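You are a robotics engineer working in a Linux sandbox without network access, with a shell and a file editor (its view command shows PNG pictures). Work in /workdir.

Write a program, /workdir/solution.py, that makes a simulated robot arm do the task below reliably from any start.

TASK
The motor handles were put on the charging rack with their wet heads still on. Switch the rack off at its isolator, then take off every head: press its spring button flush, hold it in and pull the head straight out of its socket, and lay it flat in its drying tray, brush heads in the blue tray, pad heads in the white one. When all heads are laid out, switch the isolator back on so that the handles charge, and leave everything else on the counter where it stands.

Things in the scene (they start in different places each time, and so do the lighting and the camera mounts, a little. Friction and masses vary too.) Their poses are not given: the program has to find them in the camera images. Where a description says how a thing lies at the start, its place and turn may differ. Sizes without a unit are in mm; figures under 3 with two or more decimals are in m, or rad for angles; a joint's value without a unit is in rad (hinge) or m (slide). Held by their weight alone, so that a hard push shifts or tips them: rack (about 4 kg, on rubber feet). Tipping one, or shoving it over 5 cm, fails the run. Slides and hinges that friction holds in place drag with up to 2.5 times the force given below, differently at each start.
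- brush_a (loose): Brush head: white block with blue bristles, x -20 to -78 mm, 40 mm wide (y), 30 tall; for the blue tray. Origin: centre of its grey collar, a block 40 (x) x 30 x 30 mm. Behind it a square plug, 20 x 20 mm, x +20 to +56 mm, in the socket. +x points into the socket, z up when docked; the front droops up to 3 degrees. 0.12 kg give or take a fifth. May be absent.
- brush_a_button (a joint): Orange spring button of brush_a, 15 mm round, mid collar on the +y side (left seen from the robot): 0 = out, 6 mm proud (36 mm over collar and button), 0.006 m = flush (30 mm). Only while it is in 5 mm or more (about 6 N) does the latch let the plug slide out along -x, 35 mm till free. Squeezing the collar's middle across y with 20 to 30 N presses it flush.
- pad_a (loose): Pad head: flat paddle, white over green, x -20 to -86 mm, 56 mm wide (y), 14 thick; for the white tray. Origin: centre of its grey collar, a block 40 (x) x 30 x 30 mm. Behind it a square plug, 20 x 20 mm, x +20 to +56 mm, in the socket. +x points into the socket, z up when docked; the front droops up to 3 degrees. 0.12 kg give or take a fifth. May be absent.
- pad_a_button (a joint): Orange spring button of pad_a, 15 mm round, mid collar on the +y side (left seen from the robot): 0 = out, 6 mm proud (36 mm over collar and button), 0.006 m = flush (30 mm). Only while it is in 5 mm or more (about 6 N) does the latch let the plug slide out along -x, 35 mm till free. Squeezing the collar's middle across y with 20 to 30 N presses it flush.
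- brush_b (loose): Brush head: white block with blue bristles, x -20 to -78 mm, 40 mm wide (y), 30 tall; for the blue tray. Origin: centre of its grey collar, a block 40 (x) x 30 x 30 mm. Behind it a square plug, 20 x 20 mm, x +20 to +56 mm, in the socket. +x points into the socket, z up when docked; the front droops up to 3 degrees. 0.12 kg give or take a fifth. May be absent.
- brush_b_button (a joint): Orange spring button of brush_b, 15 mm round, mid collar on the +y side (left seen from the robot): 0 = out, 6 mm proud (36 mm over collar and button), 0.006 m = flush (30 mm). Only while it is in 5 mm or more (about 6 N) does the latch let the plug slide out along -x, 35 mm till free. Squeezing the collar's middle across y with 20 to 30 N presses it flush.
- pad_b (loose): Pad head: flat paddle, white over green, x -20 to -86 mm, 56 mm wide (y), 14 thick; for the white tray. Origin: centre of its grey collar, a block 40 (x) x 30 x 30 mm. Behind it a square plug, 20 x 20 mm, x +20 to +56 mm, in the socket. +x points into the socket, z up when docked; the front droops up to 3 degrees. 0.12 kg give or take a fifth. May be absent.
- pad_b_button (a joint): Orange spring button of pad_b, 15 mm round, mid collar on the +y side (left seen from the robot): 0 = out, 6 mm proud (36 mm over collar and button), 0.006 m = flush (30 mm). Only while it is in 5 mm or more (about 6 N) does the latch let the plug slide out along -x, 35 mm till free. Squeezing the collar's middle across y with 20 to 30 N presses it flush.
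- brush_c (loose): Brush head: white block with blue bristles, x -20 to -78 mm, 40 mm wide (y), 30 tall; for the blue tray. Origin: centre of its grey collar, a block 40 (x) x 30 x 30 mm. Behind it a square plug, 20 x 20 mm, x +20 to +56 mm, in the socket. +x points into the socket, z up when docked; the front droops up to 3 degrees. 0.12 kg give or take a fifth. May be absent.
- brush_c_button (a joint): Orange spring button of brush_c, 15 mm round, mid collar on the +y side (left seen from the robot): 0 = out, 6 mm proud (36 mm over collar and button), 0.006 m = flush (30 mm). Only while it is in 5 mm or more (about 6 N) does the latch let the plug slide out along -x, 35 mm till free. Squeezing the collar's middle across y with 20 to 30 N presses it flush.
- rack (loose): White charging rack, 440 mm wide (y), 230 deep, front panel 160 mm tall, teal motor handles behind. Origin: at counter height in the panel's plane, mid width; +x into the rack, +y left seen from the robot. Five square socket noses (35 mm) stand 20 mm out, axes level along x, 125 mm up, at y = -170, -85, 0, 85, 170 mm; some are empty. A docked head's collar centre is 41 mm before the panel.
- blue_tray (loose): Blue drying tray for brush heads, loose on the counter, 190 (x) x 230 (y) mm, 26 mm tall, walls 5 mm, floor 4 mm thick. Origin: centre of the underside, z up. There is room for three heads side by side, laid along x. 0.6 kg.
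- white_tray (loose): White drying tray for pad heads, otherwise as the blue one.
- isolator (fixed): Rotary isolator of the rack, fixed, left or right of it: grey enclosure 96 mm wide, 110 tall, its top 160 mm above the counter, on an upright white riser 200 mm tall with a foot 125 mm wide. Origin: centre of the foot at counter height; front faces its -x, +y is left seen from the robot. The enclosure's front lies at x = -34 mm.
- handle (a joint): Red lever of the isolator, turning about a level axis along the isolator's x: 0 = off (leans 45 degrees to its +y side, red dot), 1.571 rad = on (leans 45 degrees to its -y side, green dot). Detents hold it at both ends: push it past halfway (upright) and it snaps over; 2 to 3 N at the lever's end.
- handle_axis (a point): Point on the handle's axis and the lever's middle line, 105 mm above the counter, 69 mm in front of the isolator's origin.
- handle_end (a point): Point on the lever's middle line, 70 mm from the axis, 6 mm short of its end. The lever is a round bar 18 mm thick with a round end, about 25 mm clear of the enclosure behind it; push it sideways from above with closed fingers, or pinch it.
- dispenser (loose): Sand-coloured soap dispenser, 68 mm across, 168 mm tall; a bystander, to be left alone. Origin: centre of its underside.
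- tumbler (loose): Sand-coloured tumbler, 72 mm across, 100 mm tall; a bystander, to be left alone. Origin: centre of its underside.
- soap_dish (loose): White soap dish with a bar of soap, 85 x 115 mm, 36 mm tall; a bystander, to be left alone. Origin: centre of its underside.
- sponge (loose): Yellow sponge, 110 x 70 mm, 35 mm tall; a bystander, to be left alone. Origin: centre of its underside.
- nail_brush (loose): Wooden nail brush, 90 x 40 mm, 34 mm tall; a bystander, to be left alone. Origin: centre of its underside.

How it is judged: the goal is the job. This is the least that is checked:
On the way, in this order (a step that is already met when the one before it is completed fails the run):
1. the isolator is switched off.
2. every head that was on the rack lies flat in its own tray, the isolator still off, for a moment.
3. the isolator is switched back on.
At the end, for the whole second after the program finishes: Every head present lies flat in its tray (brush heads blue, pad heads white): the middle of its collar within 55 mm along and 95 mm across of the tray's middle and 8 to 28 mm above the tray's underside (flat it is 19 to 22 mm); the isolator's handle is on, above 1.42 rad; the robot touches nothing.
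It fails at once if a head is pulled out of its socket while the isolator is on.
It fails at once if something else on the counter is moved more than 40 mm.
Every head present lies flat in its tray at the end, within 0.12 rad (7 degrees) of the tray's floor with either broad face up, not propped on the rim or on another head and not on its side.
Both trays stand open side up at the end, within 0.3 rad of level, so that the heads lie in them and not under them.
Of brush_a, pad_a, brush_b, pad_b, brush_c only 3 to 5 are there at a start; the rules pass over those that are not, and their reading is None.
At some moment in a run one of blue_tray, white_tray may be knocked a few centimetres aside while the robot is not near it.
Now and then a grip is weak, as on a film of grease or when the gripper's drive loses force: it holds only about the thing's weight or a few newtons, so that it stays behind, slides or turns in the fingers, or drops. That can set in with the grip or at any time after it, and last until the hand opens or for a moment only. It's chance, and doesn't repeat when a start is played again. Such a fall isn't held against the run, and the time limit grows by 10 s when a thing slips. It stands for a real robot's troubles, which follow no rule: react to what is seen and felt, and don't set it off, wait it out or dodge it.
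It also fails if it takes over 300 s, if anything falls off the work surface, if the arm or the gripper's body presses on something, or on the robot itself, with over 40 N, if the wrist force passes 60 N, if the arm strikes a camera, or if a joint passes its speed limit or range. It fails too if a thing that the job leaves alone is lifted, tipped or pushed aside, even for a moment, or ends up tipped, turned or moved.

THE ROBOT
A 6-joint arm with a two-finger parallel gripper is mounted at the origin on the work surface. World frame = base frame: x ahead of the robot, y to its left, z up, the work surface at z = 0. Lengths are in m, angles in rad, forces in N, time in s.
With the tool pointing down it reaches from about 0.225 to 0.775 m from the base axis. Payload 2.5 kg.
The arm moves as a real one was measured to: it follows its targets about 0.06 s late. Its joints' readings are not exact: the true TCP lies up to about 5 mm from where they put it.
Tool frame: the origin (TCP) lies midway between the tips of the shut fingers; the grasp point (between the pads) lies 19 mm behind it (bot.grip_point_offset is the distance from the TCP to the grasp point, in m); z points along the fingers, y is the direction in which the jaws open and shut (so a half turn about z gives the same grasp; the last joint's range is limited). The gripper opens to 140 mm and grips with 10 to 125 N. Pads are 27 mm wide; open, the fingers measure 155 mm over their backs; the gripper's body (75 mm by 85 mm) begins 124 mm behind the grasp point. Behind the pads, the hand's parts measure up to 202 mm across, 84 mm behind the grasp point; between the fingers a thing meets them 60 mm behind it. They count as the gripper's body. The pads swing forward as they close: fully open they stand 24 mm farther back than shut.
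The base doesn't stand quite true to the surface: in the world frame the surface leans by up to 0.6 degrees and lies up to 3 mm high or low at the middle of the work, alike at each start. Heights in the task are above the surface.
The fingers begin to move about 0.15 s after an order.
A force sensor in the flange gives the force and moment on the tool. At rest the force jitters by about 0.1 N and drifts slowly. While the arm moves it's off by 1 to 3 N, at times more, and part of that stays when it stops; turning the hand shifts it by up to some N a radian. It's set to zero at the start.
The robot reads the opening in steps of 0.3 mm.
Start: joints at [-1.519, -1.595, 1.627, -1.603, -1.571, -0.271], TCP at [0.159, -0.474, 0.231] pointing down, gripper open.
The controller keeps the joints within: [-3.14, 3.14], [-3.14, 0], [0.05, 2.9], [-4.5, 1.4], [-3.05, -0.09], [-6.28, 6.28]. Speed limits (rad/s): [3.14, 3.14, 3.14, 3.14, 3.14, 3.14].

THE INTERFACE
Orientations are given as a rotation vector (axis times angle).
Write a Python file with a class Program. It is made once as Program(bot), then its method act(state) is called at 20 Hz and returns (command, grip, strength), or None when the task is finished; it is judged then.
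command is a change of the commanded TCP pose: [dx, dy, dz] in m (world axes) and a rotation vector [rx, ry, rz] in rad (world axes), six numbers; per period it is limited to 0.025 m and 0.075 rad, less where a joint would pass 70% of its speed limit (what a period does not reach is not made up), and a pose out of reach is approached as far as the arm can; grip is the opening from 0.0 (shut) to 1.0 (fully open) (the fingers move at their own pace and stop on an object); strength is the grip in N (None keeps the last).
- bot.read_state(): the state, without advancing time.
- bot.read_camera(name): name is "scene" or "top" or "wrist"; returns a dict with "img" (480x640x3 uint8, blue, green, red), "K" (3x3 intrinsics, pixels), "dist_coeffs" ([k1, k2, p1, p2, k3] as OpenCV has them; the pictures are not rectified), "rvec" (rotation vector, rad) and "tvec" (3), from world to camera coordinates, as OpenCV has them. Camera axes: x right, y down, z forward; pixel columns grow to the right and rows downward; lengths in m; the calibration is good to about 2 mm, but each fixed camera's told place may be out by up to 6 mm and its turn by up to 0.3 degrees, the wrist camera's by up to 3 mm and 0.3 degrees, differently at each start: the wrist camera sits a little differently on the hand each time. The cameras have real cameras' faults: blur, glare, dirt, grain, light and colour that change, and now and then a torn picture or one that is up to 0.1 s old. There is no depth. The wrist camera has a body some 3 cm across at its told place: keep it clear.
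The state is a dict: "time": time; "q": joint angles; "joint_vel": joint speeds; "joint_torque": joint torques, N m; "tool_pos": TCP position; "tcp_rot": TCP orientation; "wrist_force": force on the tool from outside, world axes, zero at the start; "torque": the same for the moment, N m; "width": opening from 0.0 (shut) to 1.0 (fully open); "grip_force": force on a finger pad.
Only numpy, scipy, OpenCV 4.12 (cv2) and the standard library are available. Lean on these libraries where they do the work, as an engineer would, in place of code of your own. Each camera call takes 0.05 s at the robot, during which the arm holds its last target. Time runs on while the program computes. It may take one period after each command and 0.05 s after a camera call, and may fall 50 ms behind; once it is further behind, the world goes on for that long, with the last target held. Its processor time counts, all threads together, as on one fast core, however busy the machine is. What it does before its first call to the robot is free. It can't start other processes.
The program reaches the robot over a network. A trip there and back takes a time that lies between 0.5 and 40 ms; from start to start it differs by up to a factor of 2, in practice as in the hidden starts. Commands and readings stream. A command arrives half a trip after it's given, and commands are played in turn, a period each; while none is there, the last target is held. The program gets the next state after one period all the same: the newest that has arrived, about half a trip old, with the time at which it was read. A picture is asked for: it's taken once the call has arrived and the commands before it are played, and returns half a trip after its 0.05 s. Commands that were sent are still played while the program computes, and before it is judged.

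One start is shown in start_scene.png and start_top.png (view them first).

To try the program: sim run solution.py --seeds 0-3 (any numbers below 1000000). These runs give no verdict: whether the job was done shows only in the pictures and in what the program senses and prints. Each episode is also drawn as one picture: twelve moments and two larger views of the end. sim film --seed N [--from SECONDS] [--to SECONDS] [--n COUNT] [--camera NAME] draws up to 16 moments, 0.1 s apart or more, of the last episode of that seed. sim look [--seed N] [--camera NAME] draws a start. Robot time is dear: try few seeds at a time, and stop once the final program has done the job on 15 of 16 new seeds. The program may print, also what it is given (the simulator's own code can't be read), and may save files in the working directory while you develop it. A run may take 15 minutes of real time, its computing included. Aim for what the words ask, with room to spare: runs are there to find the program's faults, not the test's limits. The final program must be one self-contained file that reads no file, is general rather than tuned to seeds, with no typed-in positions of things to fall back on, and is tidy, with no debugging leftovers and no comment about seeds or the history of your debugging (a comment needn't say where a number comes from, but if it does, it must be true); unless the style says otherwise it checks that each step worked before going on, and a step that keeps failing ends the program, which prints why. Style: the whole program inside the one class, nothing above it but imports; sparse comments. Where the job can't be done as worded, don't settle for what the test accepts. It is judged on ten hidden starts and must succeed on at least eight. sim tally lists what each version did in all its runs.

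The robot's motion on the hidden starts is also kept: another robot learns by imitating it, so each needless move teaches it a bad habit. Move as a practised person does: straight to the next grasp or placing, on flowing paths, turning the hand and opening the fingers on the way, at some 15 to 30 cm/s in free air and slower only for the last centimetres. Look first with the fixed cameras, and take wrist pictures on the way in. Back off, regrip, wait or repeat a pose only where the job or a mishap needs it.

View /workdir/start_scene.png

View /workdir/start_top.png

```bash
cd /workdir; ls -la; sim --help; sim run --help; sim look --help; sim film --help; nproc; python3 -c "import cv2,scipy,numpy;print(cv2.__version__,scipy.__version__,numpy.__version__)"
```

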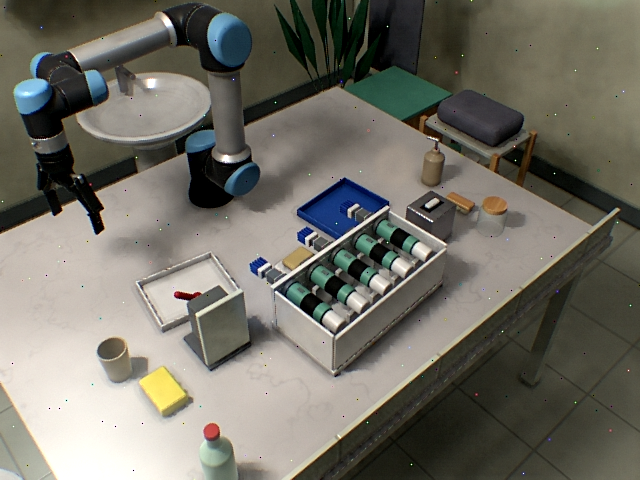

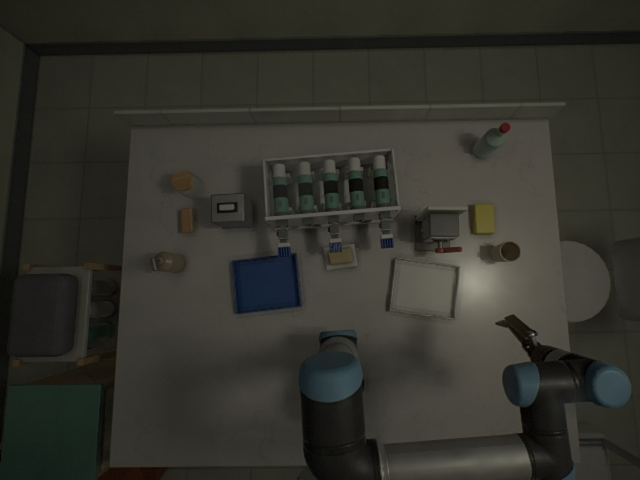

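```text
total 728
drwxr-xr-x  3 agent agent   4096 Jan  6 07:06 .
drwxr-xr-x 23 root  root    4096 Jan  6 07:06 ..
drwxr-xr-x  2 agent agent   4096 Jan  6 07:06 pics
-rw-r--r--  1 agent agent 441031 Jan  1  1970 start_scene.png
-rw-r--r--  1 agent agent 290002 Jan  1  1970 start_top.png
usage: sim [-h] {run,look,film,tally} ...

positional arguments:
  {run,look,film,tally}

options:
  -h, --help            show this help message and exit
usage: sim run [-h] [--seeds SEEDS] [--film] program

positional arguments:
  program

options:
  -h, --help     show this help message and exit
  --seeds SEEDS
  --film
usage: sim look [-h] [--seed SEED] [--camera CAMERA]

options:
  -h, --help       show this help message and exit
  --seed SEED
  --camera CAMERA
usage: sim film [-h] [--seed SEED] [--from START] [--to STOP] [--n N]
                [--camera CAMERA]

options:
  -h, --help       show this help message and exit
  --seed SEED
  --from START
  --to STOP
  --n N
  --camera CAMERA
4
4.12.0 1.16.1 2.3.5
```

```bash
cd /workdir; mkdir -p data; ls pics; cat > grab.py <<'E'
import numpy as np, pickle, time, os
class Program:
    def __init__(s,bot):
        s.bot=bot
        d={n:bot.read_camera(n) for n in("scene","top","wrist")}
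        d['state']=bot.read_state()
        d['top2']=bot.read_camera('top')
        np.set_printoptions(precision=4,suppress=True)
        for n in("scene","top","wrist"):
            print(n,{k:v for k,v in d[n].items() if k!='img'})
        print(d['state'],bot.grip_point_offset,[a for a in dir(bot) if a[0]!='_'])
        pickle.dump(d,open('data/start_%d.pkl'%(time.time()*1000),'wb'))
    def act(s,st): return None
E
time sim run grab.py --seeds 0-1; ls data pics; sim look --seed 2 --camera wrist; sim tally
```

```text
seed 0: ran (1.57 s)
  peaks (forces smoothed over 0.04 s; joint_speed as a share of its limit): {'wrist_N': 0.02, 'joint_speed': 0.0}
  printed:
    scene {'K': array([[616.6667,   0.    , 319.5   ],
           [  0.    , 616.6667, 239.5   ],
           [  0.    ,   0.    ,   1.    ]]), 'dist_coeffs': array([0., 0., 0., 0., 0.]), 'rvec': array([ 2.1453,  1.0132, -0.4361]), 'tvec': array([-0.321 , -0.1752,  2.0654])}
    top {'K': array([[347.22  ,   0.    , 337.1933],
           [  0.    , 347.22  , 243.2133],
           [  0.    ,   0.    ,   1.    ]]), 'dist_coeffs': array([0., 0., 0., 0., 0.]), 'rvec': array([ 2.1428, -2.1586,  0.1476]), 'tvec': array([-0.0038,  0.5179,  1.1872])}
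    wrist {'K': array([[267.96,   0.  , 303.02],
           [  0.  , 287.36, 242.94],
           [  0.  ,   0.  ,   1.  ]]), 'dist_coeffs': array([0., 0., 0., 0., 0.]), 'rvec': array([-0.4954,  3.0391,  0.3757]), 'tvec': array([-0.014 ,  0.4532,  0.5822])}
    {'time': 0.2, 'q': array([-1.5193, -1.5945,  1.6272, -1.6035, -1.5708, -0.2713]), 'joint_vel': array([ 0.0022, -0.0003, -0.0013, -0.0002, -0.0034, -0.0032]), 'joint_torque': array([  0.1384, -22.6122, -23.7062,  -2.6295,   0.0116,  -0.0629]), 'tool_pos': array([ 0.1586, -0.4742,  0.2312]), 'tcp_rot': array([ 2.5495, -1.8356,  0.    ]), 'wrist_force': array([-0.3203, -0.0961, -0.3072]), 'torque': array([-0.0043,  0.0163,  0.0034]), 'grip_force': 0.0, 'width': 1.0001} 0.0188 ['MotionError', 'grip_point_offset', 'read_camera', 'read_state']
seed 1: ran (1.58 s)
  peaks (forces smoothed over 0.04 s; joint_speed as a share of its limit): {'wrist_N': 0.02, 'joint_speed': 0.0}
  printed:
    scene {'K': array([[616.6667,   0.    , 319.5   ],
           [  0.    , 616.6667, 239.5   ],
           [  0.    ,   0.    ,   1.    ]]), 'dist_coeffs': array([0., 0., 0., 0., 0.]), 'rvec': array([ 2.1302,  0.9926, -0.433 ]), 'tvec': array([-0.3329, -0.1702,  2.05  ])}
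    top {'K': array([[347.22  ,   0.    , 337.1933],
           [  0.    , 347.22  , 243.2133],
           [  0.    ,   0.    ,   1.    ]]), 'dist_coeffs': array([0., 0., 0., 0., 0.]), 'rvec': array([ 2.1218, -2.1656,  0.1517]), 'tvec': array([0.0179, 0.5141, 1.206 ])}
    wrist {'K': array([[267.96,   0.  , 303.02],
           [  0.  , 287.36, 242.94],
           [  0.  ,   0.  ,   1.  ]]), 'dist_coeffs': array([0., 0., 0., 0., 0.]), 'rvec': array([-0.4954,  3.0391,  0.3757]), 'tvec': array([-0.014 ,  0.4532,  0.5822])}
    {'time': 0.2, 'q': array([-1.5193, -1.5945,  1.6272, -1.6035, -1.5708, -0.2713]), 'joint_vel': array([ 0.0011,  0.002 ,  0.0005, -0.001 ,  0.0013, -0.0009]), 'joint_torque': array([  0.0779, -22.6262, -23.7285,  -2.6384,   0.0685,   0.0224]), 'tool_pos': array([ 0.1586, -0.4742,  0.2312]), 'tcp_rot': array([ 2.5495, -1.8356,  0.    ]), 'wrist_force': array([-0.117 , -0.1039, -0.2302]), 'torque': array([ 0.0053,  0.0064, -0.0043]), 'grip_force': 0.0, 'width': 1.0001} 0.0188 ['MotionError', 'grip_point_offset', 'read_camera', 'read_state']
2 run
data:
start_1799219195139.pkl
start_1799219195222.pkl

pics:
picture: /workdir/pics/look_1.png
version 1, grab.py: 2 runs, on seeds 0-1; peak wrist force 0 N, highest fall 0 mm, largest shift of a thing to be left alone 0 mm
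The program as it stands hasn't run.

real	0m6.572s
user	0m0.035s
sys	0m0.012s
```

```bash
cd /workdir; sim run grab.py --seeds 2-15 >/dev/null; i=0; for f in $(ls data/start_*); do mv $f data/s$i.pkl; i=$((i+1)); done; ls data pics
cat > v.py <<'E'
import pickle,cv2,numpy as np
from scipy.spatial.transform import Rotation as R
np.set_printoptions(precision=4,suppress=True)
D=[pickle.load(open(f'data/s{i}.pkl','rb')) for i in range(16)]
for d in D:
    print(*[-R.from_rotvec(d[n]['rvec']).inv().apply(d[n]['tvec']) for n in('scene','top','wrist')],d['top']['dist_coeffs'],d['top']['K'][0],d['top']['img'].mean())
d=D[0];Rt=R.from_rotvec(d['state']['tcp_rot']);Rc=R.from_rotvec(d['wrist']['rvec']).inv()
print((Rt.inv()*Rc).as_matrix(),Rt.inv().apply(-Rc.apply(d['wrist']['tvec'])-d['state']['tool_pos']),Rt.as_matrix())
for k in range(2):
  t=[cv2.resize(d['top']['img'][90:370,110:570],None,fx=1.7,fy=1.7,interpolation=cv2.INTER_CUBIC) for d in D[8*k:8*k+8]]
  t=[np.clip(x*(130/np.median(x)),0,255).astype('uint8') for x in t]
  cv2.imwrite(f'pics/top{k}.png',np.vstack([np.hstack(t[i:i+2]) for i in range(0,8,2)]))
t=[d['scene']['img'] for d in D[:9]]
cv2.imwrite(f'pics/sc.png',np.vstack([np.hstack(t[i:i+3]) for i in range(0,9,3)]))
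E
python3 v.py
```

View /workdir/pics/top0.png

View /workdir/pics/top1.png

View /workdir/pics/sc.png

View /workdir/pics/look_1.png

```text
data:
s0.pkl
s1.pkl
s10.pkl
s11.pkl
s12.pkl
s13.pkl
s14.pkl
s15.pkl
s2.pkl
s3.pkl
s4.pkl
s5.pkl
s6.pkl
s7.pkl
s8.pkl
s9.pkl

pics:
look_1.png
[ 1.4547 -0.7789  1.2948] [ 0.3512 -0.0067  1.2467] [ 0.1713 -0.5556  0.4543] [0. 0. 0. 0. 0.] [347.22     0.     337.1933] 107.04984266493055
[ 1.4572 -0.8003  1.2564] [0.3339 0.0039 1.2679] [ 0.1713 -0.5556  0.4543] [0. 0. 0. 0. 0.] [347.22     0.     337.1933] 78.382451171875
[ 1.4739 -0.7728  1.2805] [0.3454 0.0208 1.2732] [ 0.1713 -0.5556  0.4543] [0. 0. 0. 0. 0.] [347.22     0.     337.1933] 64.80732855902778
[ 1.4731 -0.7882  1.2817] [0.3584 0.004  1.274 ] [ 0.1713 -0.5556  0.4543] [0. 0. 0. 0. 0.] [347.22     0.     337.1933] 95.05163411458334
[ 1.4707 -0.7631  1.2814] [ 0.335  -0.0092  1.2713] [ 0.1713 -0.5557  0.4543] [0. 0. 0. 0. 0.] [347.22     0.     337.1933] 79.71669053819444
[ 1.4609 -0.7911  1.2806] [0.3438 0.0157 1.2589] [ 0.1713 -0.5556  0.4543] [0. 0. 0. 0. 0.] [347.22     0.     337.1933] 101.32162217881944
[ 1.4563 -0.7847  1.2874] [ 0.371  -0.0103  1.2611] [ 0.1713 -0.5556  0.4543] [0. 0. 0. 0. 0.] [347.22     0.     337.1933] 75.62111219618056
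[ 1.4486 -0.796   1.2558] [ 0.3306 -0.0055  1.252 ] [ 0.1713 -0.5557  0.4543] [0. 0. 0. 0. 0.] [347.22     0.     337.1933] 93.11451497395834
[ 1.4877 -0.7796  1.2552] [0.3658 0.0123 1.2636] [ 0.1713 -0.5556  0.4543] [0. 0. 0. 0. 0.] [347.22     0.     337.1933] 45.16226345486111
[ 1.462  -0.7719  1.2675] [0.3443 0.0032 1.2725] [ 0.1713 -0.5556  0.4543] [0. 0. 0. 0. 0.] [347.22     0.     337.1933] 138.9184450954861
[ 1.4577 -0.774   1.2789] [ 0.3708 -0.0059  1.2779] [ 0.1713 -0.5556  0.4543] [0. 0. 0. 0. 0.] [347.22     0.     337.1933] 103.90073567708333
[ 1.4493 -0.7625  1.28  ] [ 0.3409 -0.0043  1.2784] [ 0.1713 -0.5556  0.4543] [0. 0. 0. 0. 0.] [347.22     0.     337.1933] 155.33842447916666
[ 1.4612 -0.7732  1.2905] [0.3534 0.0105 1.261 ] [ 0.1713 -0.5556  0.4543] [0. 0. 0. 0. 0.] [347.22     0.     337.1933] 109.762412109375
[ 1.4788 -0.7778  1.2841] [0.3682 0.001  1.2743] [ 0.1713 -0.5556  0.4543] [0. 0. 0. 0. 0.] [347.22     0.     337.1933] 73.05097113715277
[ 1.4733 -0.7892  1.2739] [0.365  0.0034 1.2652] [ 0.1713 -0.5556  0.4543] [0. 0. 0. 0. 0.] [347.22     0.     337.1933] 86.82639756944444
[ 1.4564 -0.8036  1.2663] [0.3414 0.0078 1.2732] [ 0.1713 -0.5556  0.4543] [0. 0. 0. 0. 0.] [347.22     0.     337.1933] 93.753779296875
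[[ 0.0004 -0.9699 -0.2435]
 [ 1.      0.0004  0.0002]
 [-0.0001 -0.2435  0.9699]] [ 0.0813  0.0138 -0.2231] [[ 0.3172 -0.9484 -0.    ]
 [-0.9484 -0.3172 -0.    ]
 [ 0.      0.     -1.    ]]
```

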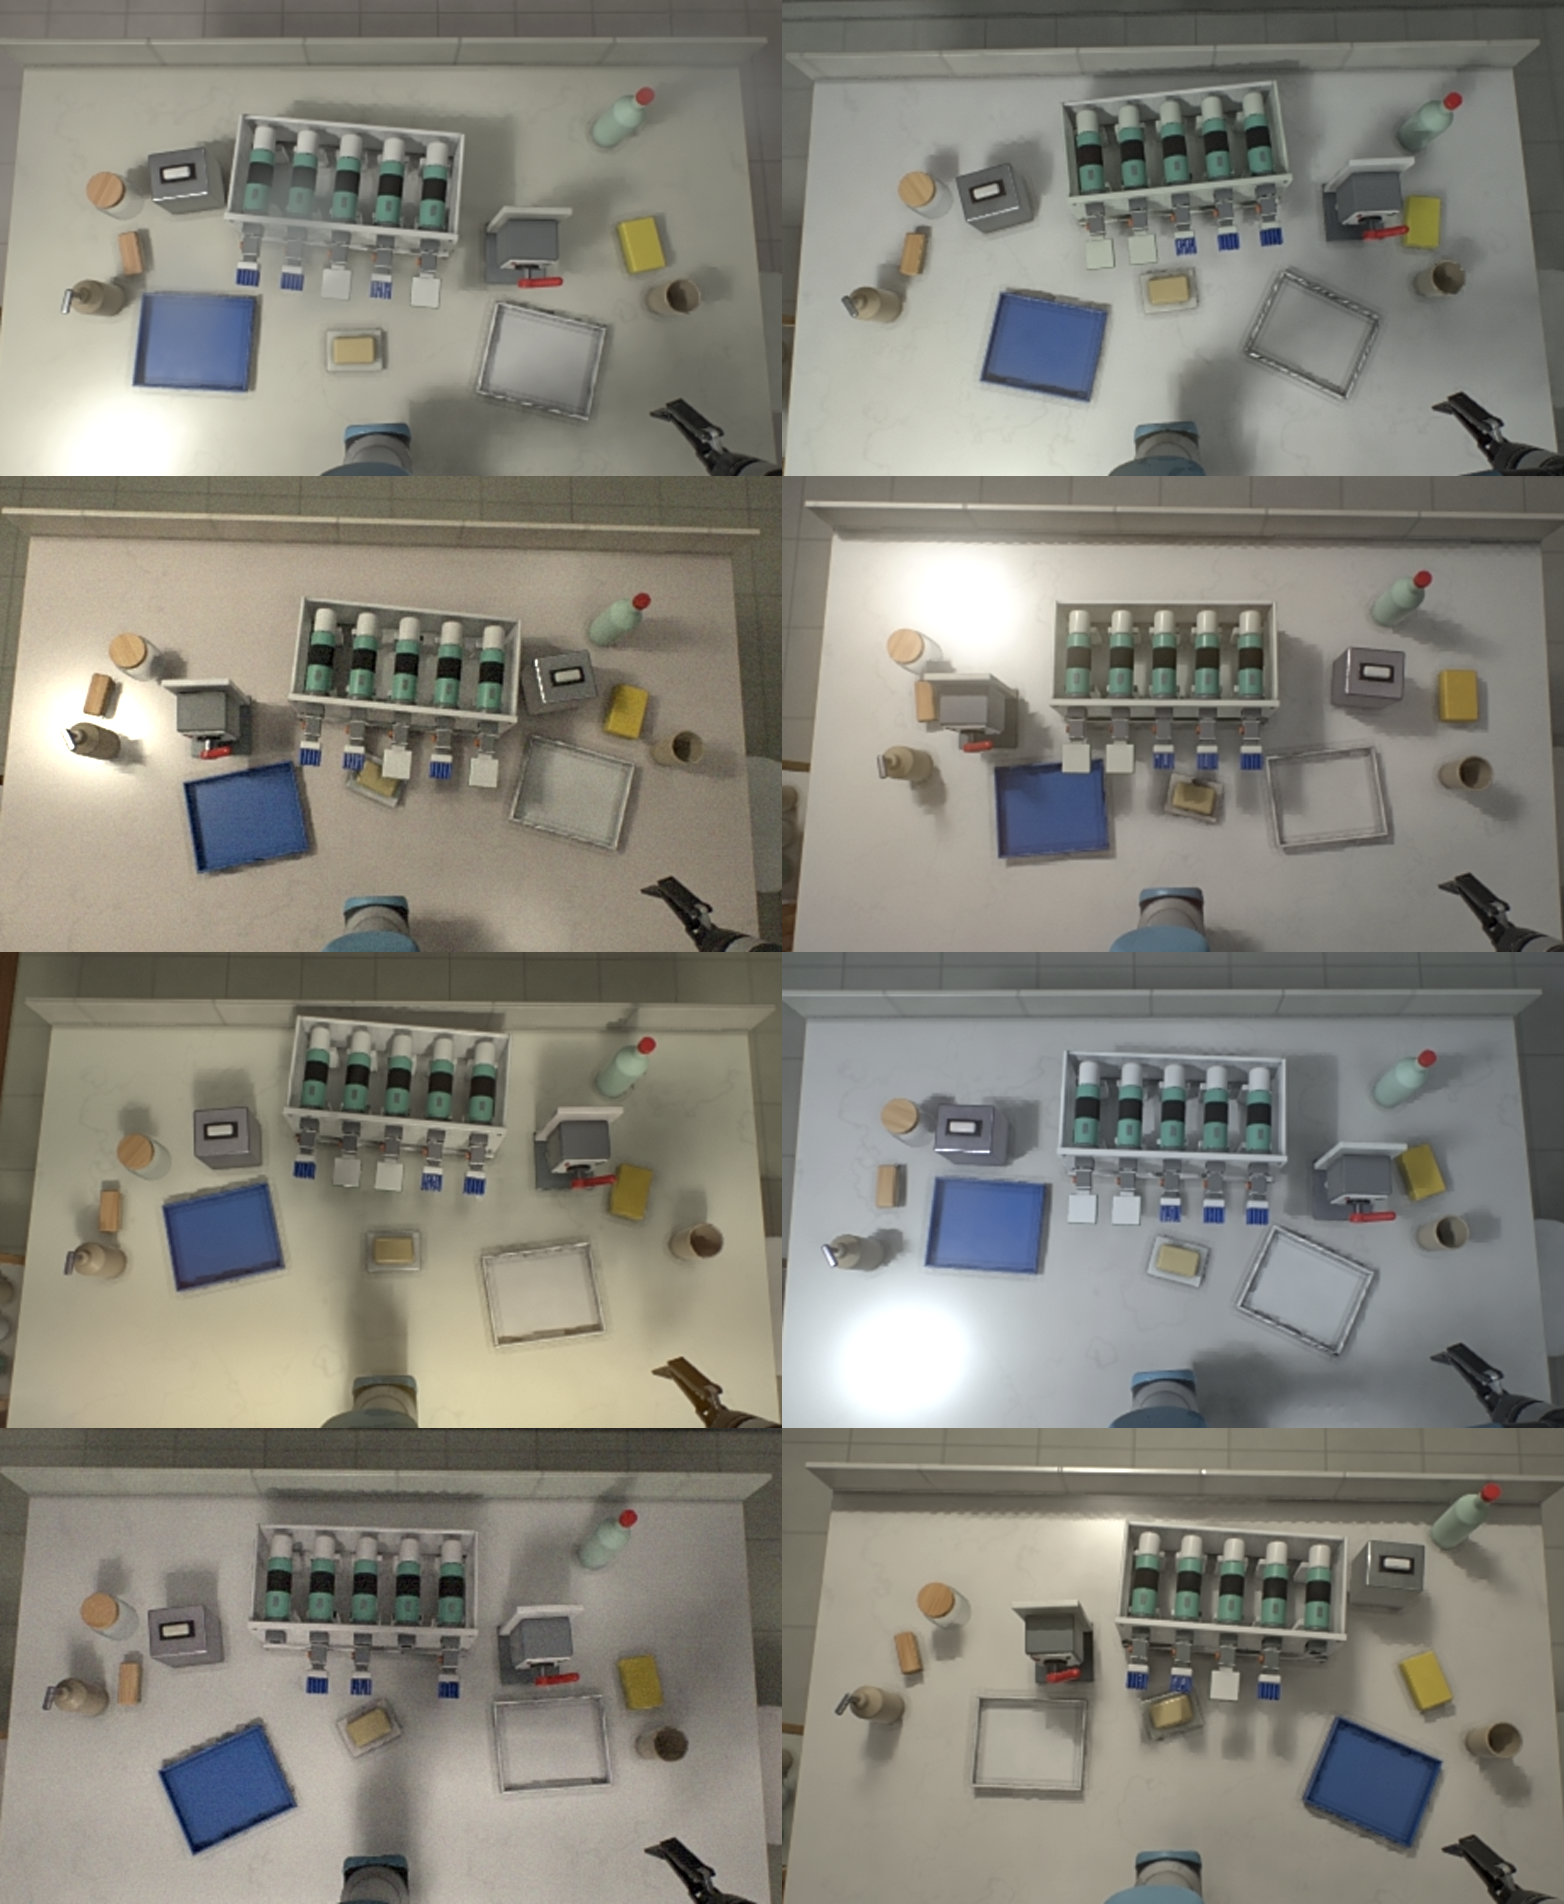

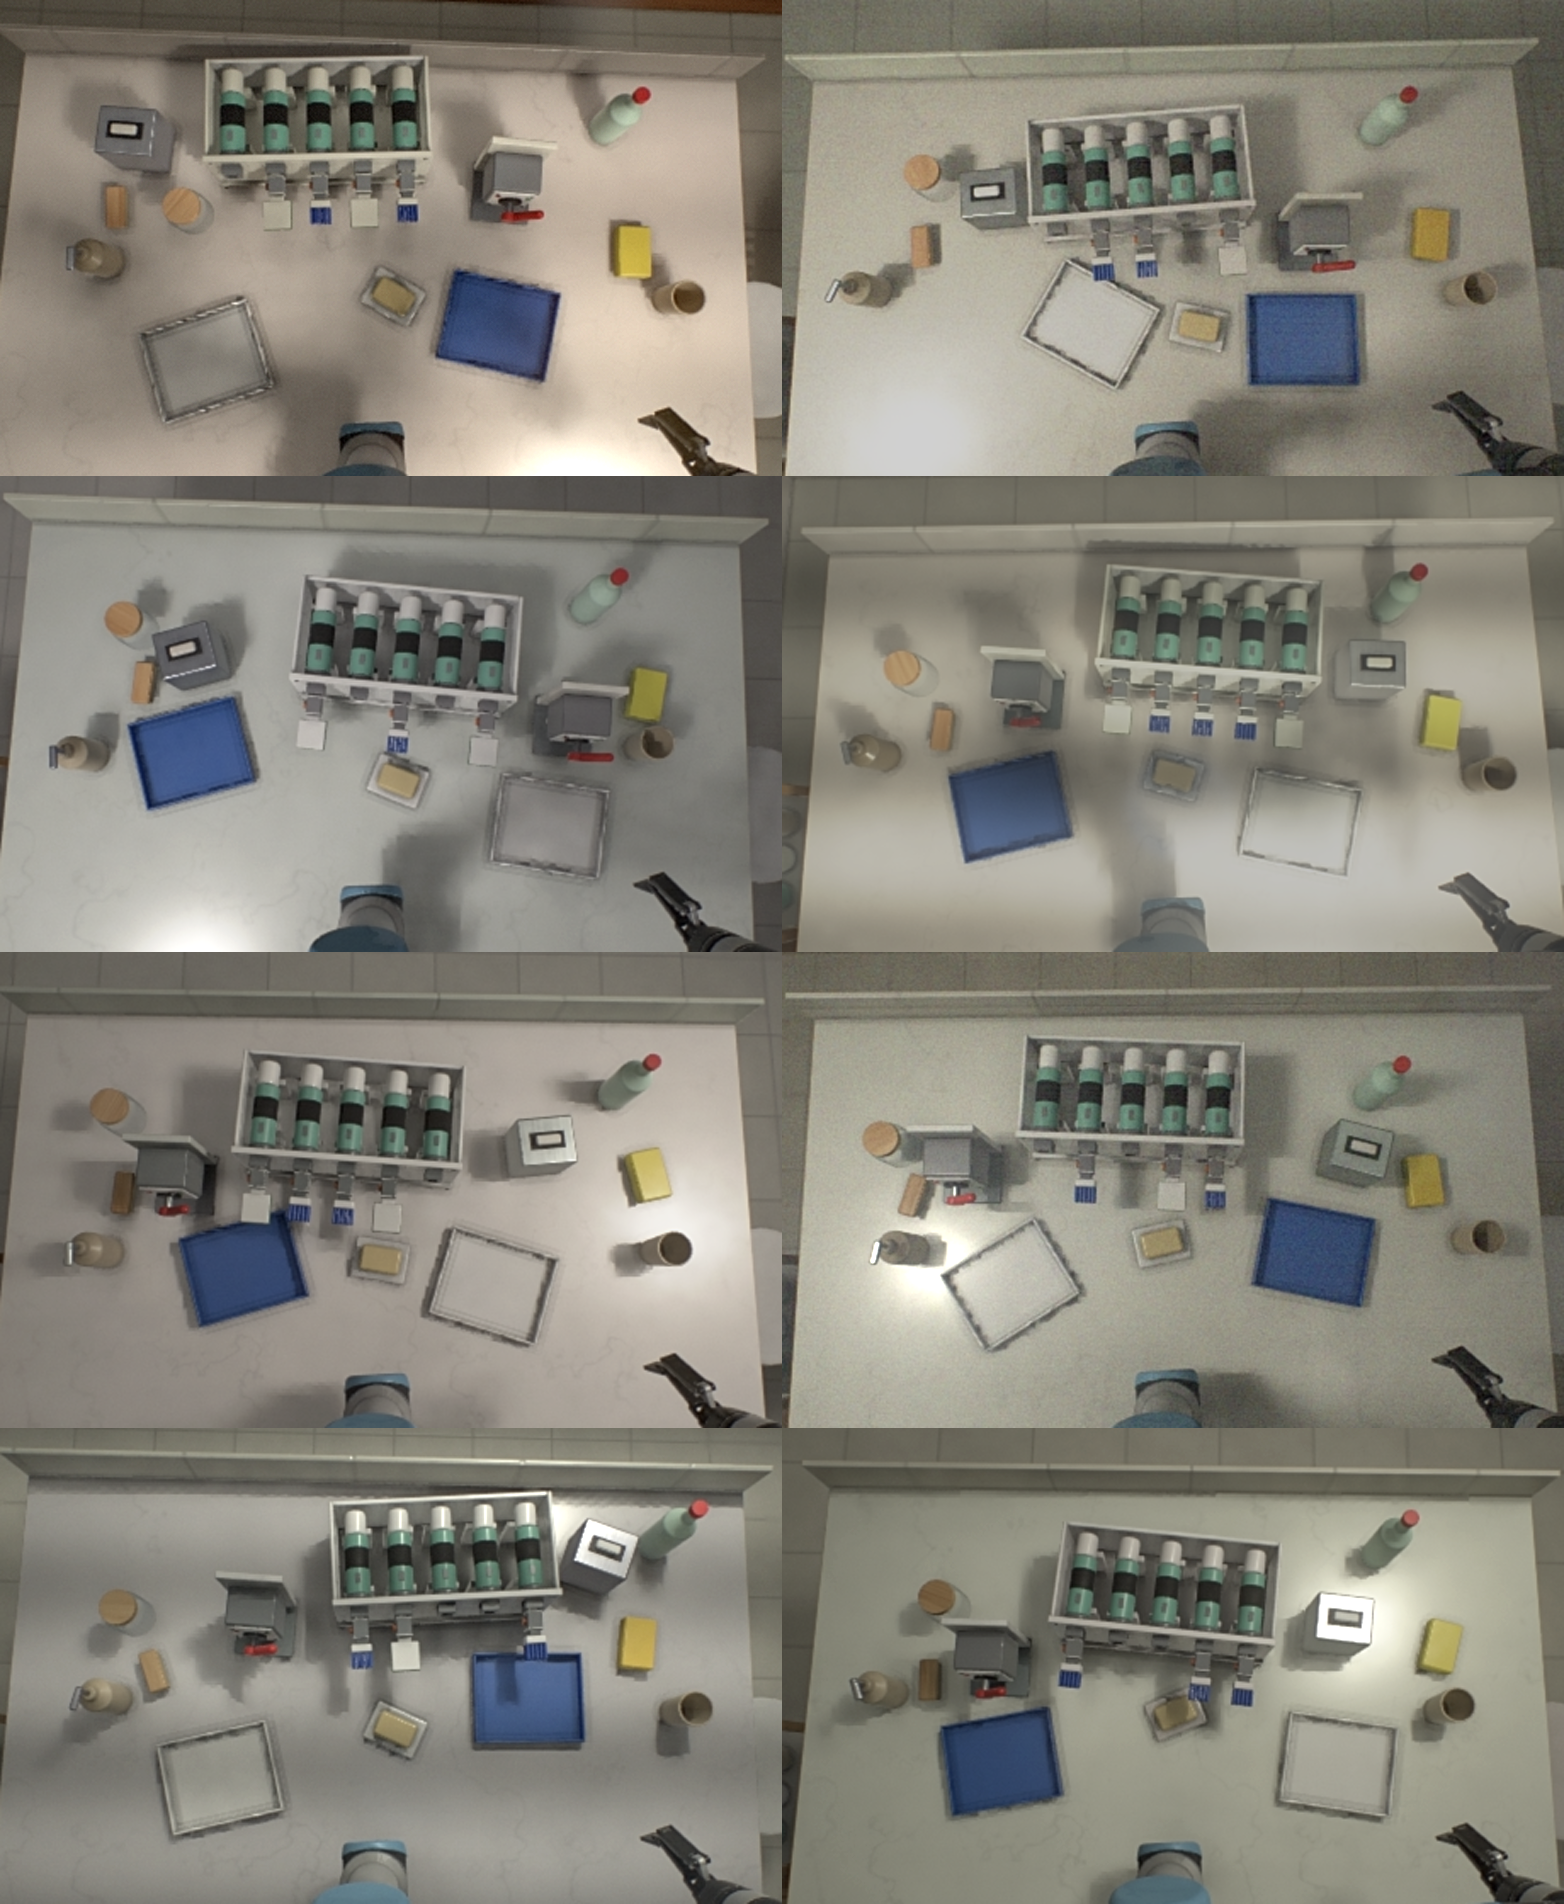

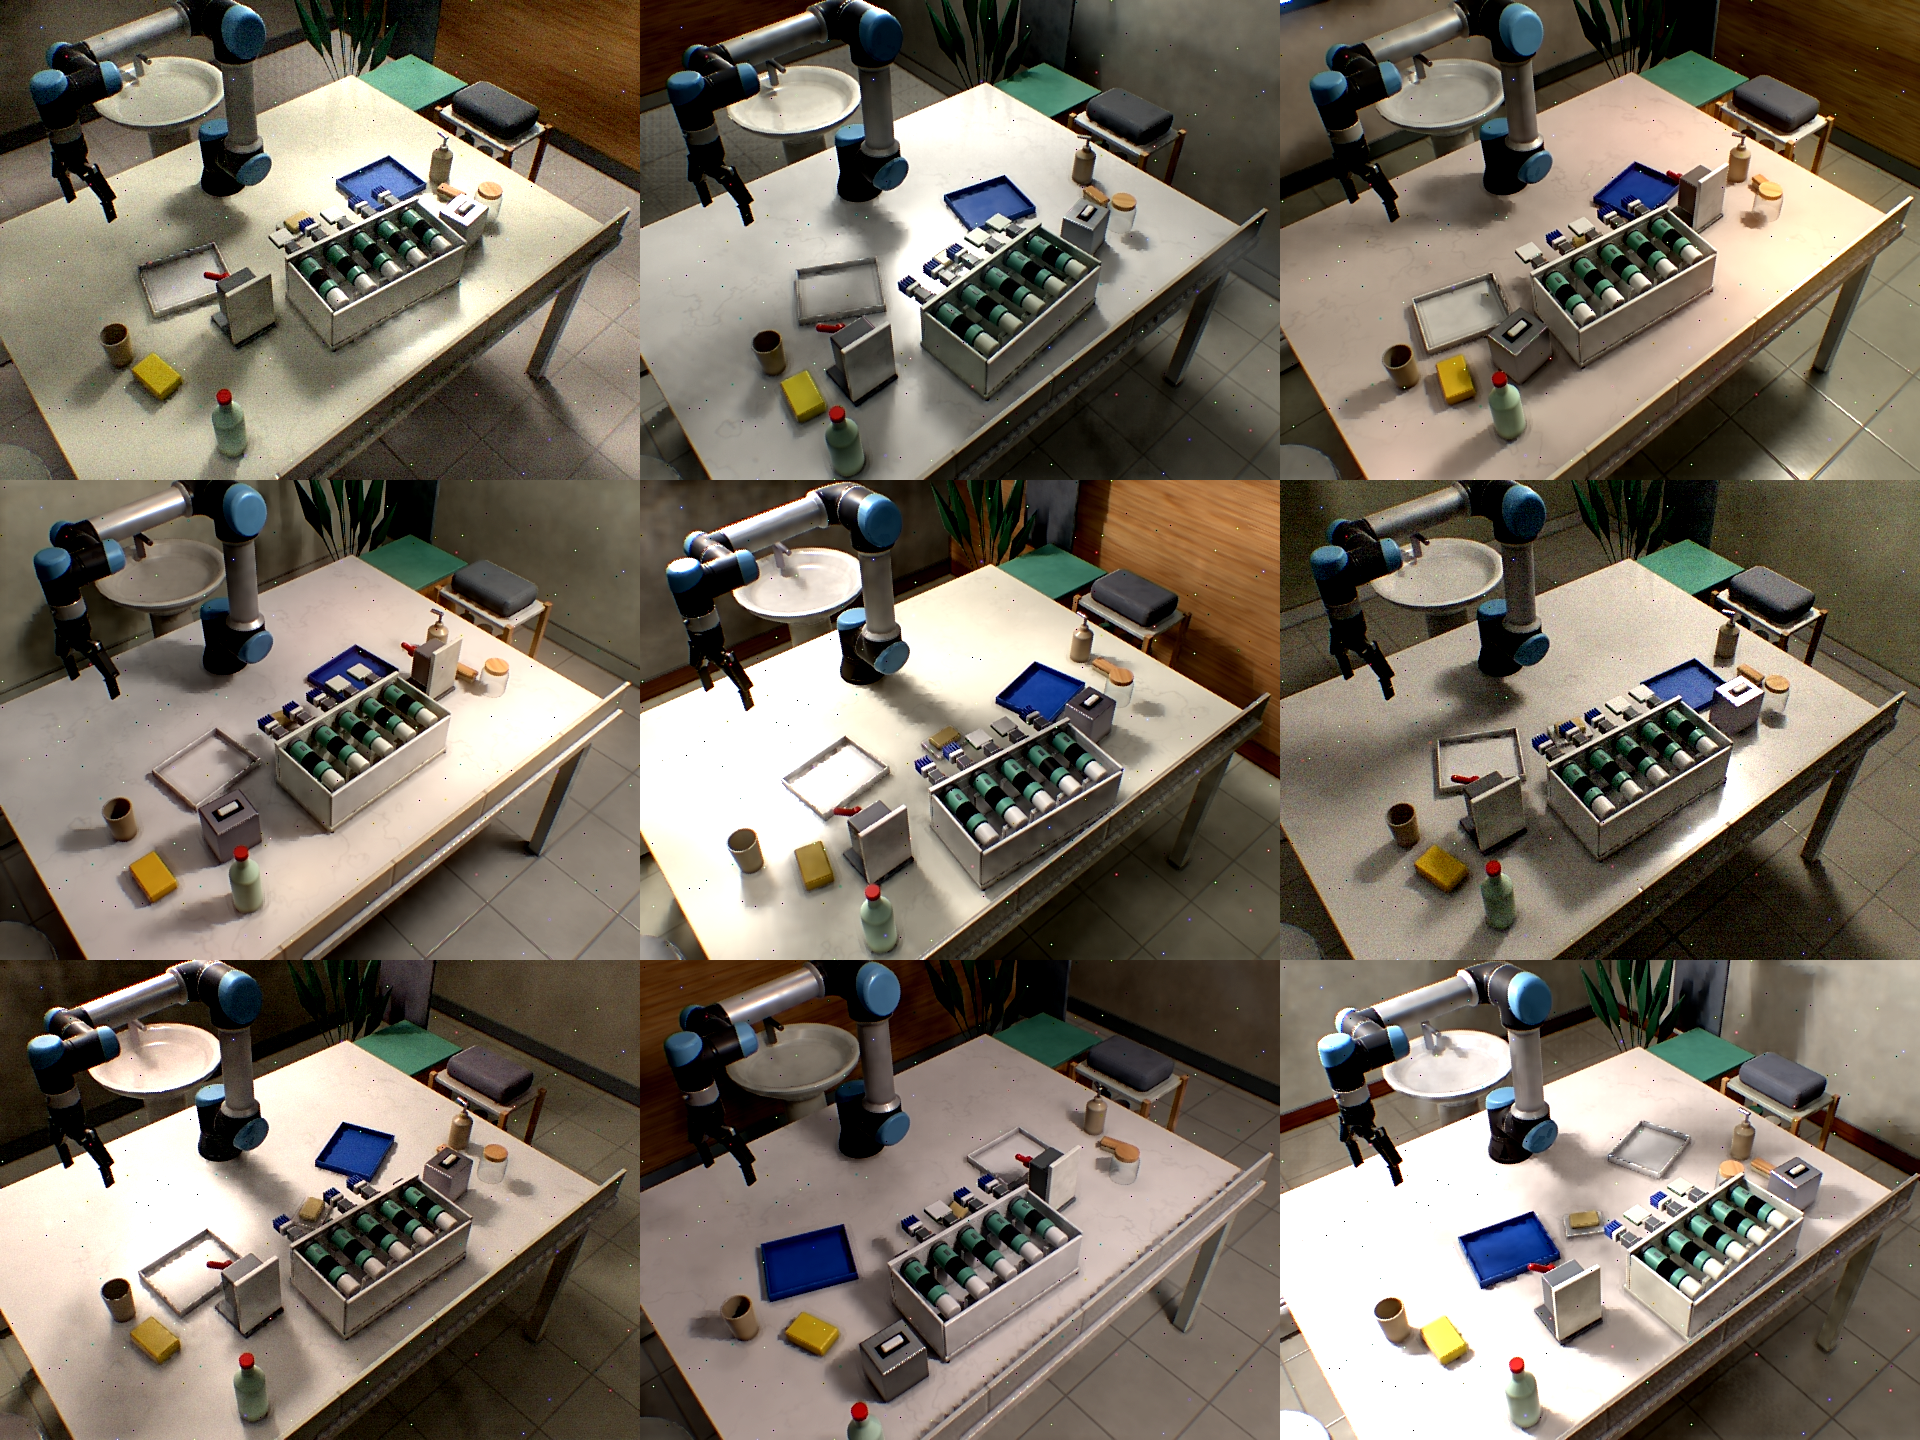

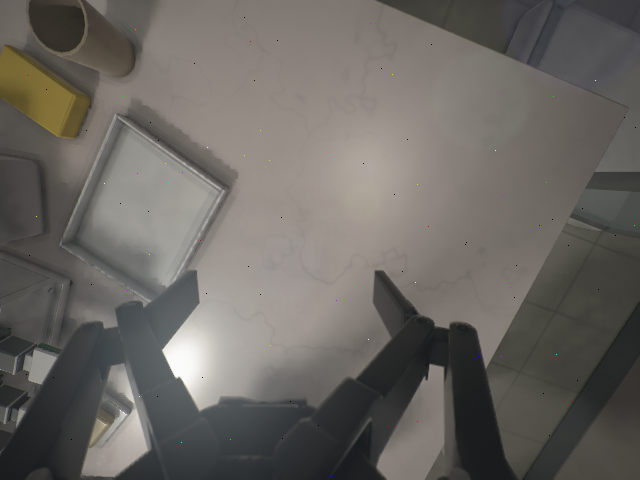

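```bash
cd /workdir; cat > u.py <<'E'
import pickle,cv2,numpy as np
from scipy.spatial.transform import Rotation as R
np.set_printoptions(precision=4,suppress=True,linewidth=160)
def load(i): return pickle.load(open(f'data/s{i}.pkl','rb'))
def proj(c,P):
    P=np.asarray(P,float);q=P@R.from_rotvec(c['rvec']).as_matrix().T+c['tvec'];q=q@c['K'].T;return q[...,:2]/q[...,2:]
def ortho(c,z,x0,x1,y0,y1,res):
    X,Y=np.meshgrid(np.arange(x1,x0,-res),np.arange(y1,y0,-res),indexing='ij')
    uv=proj(c,np.dstack([X,Y,X*0+z])).astype('f')
    return cv2.remap(c['img'],uv[...,0],uv[...,1],cv2.INTER_CUBIC)
def norm(x): return np.clip(x*(130/np.median(x)),0,255).astype('uint8')
E
python3 -c "
from u import *
cv2.imwrite('pics/a.png',np.vstack([norm(ortho(load(i)['top'],.14,.35,.95,-.6,.6,.001)) for i in (0,14)]))"
```

View /workdir/pics/a.png

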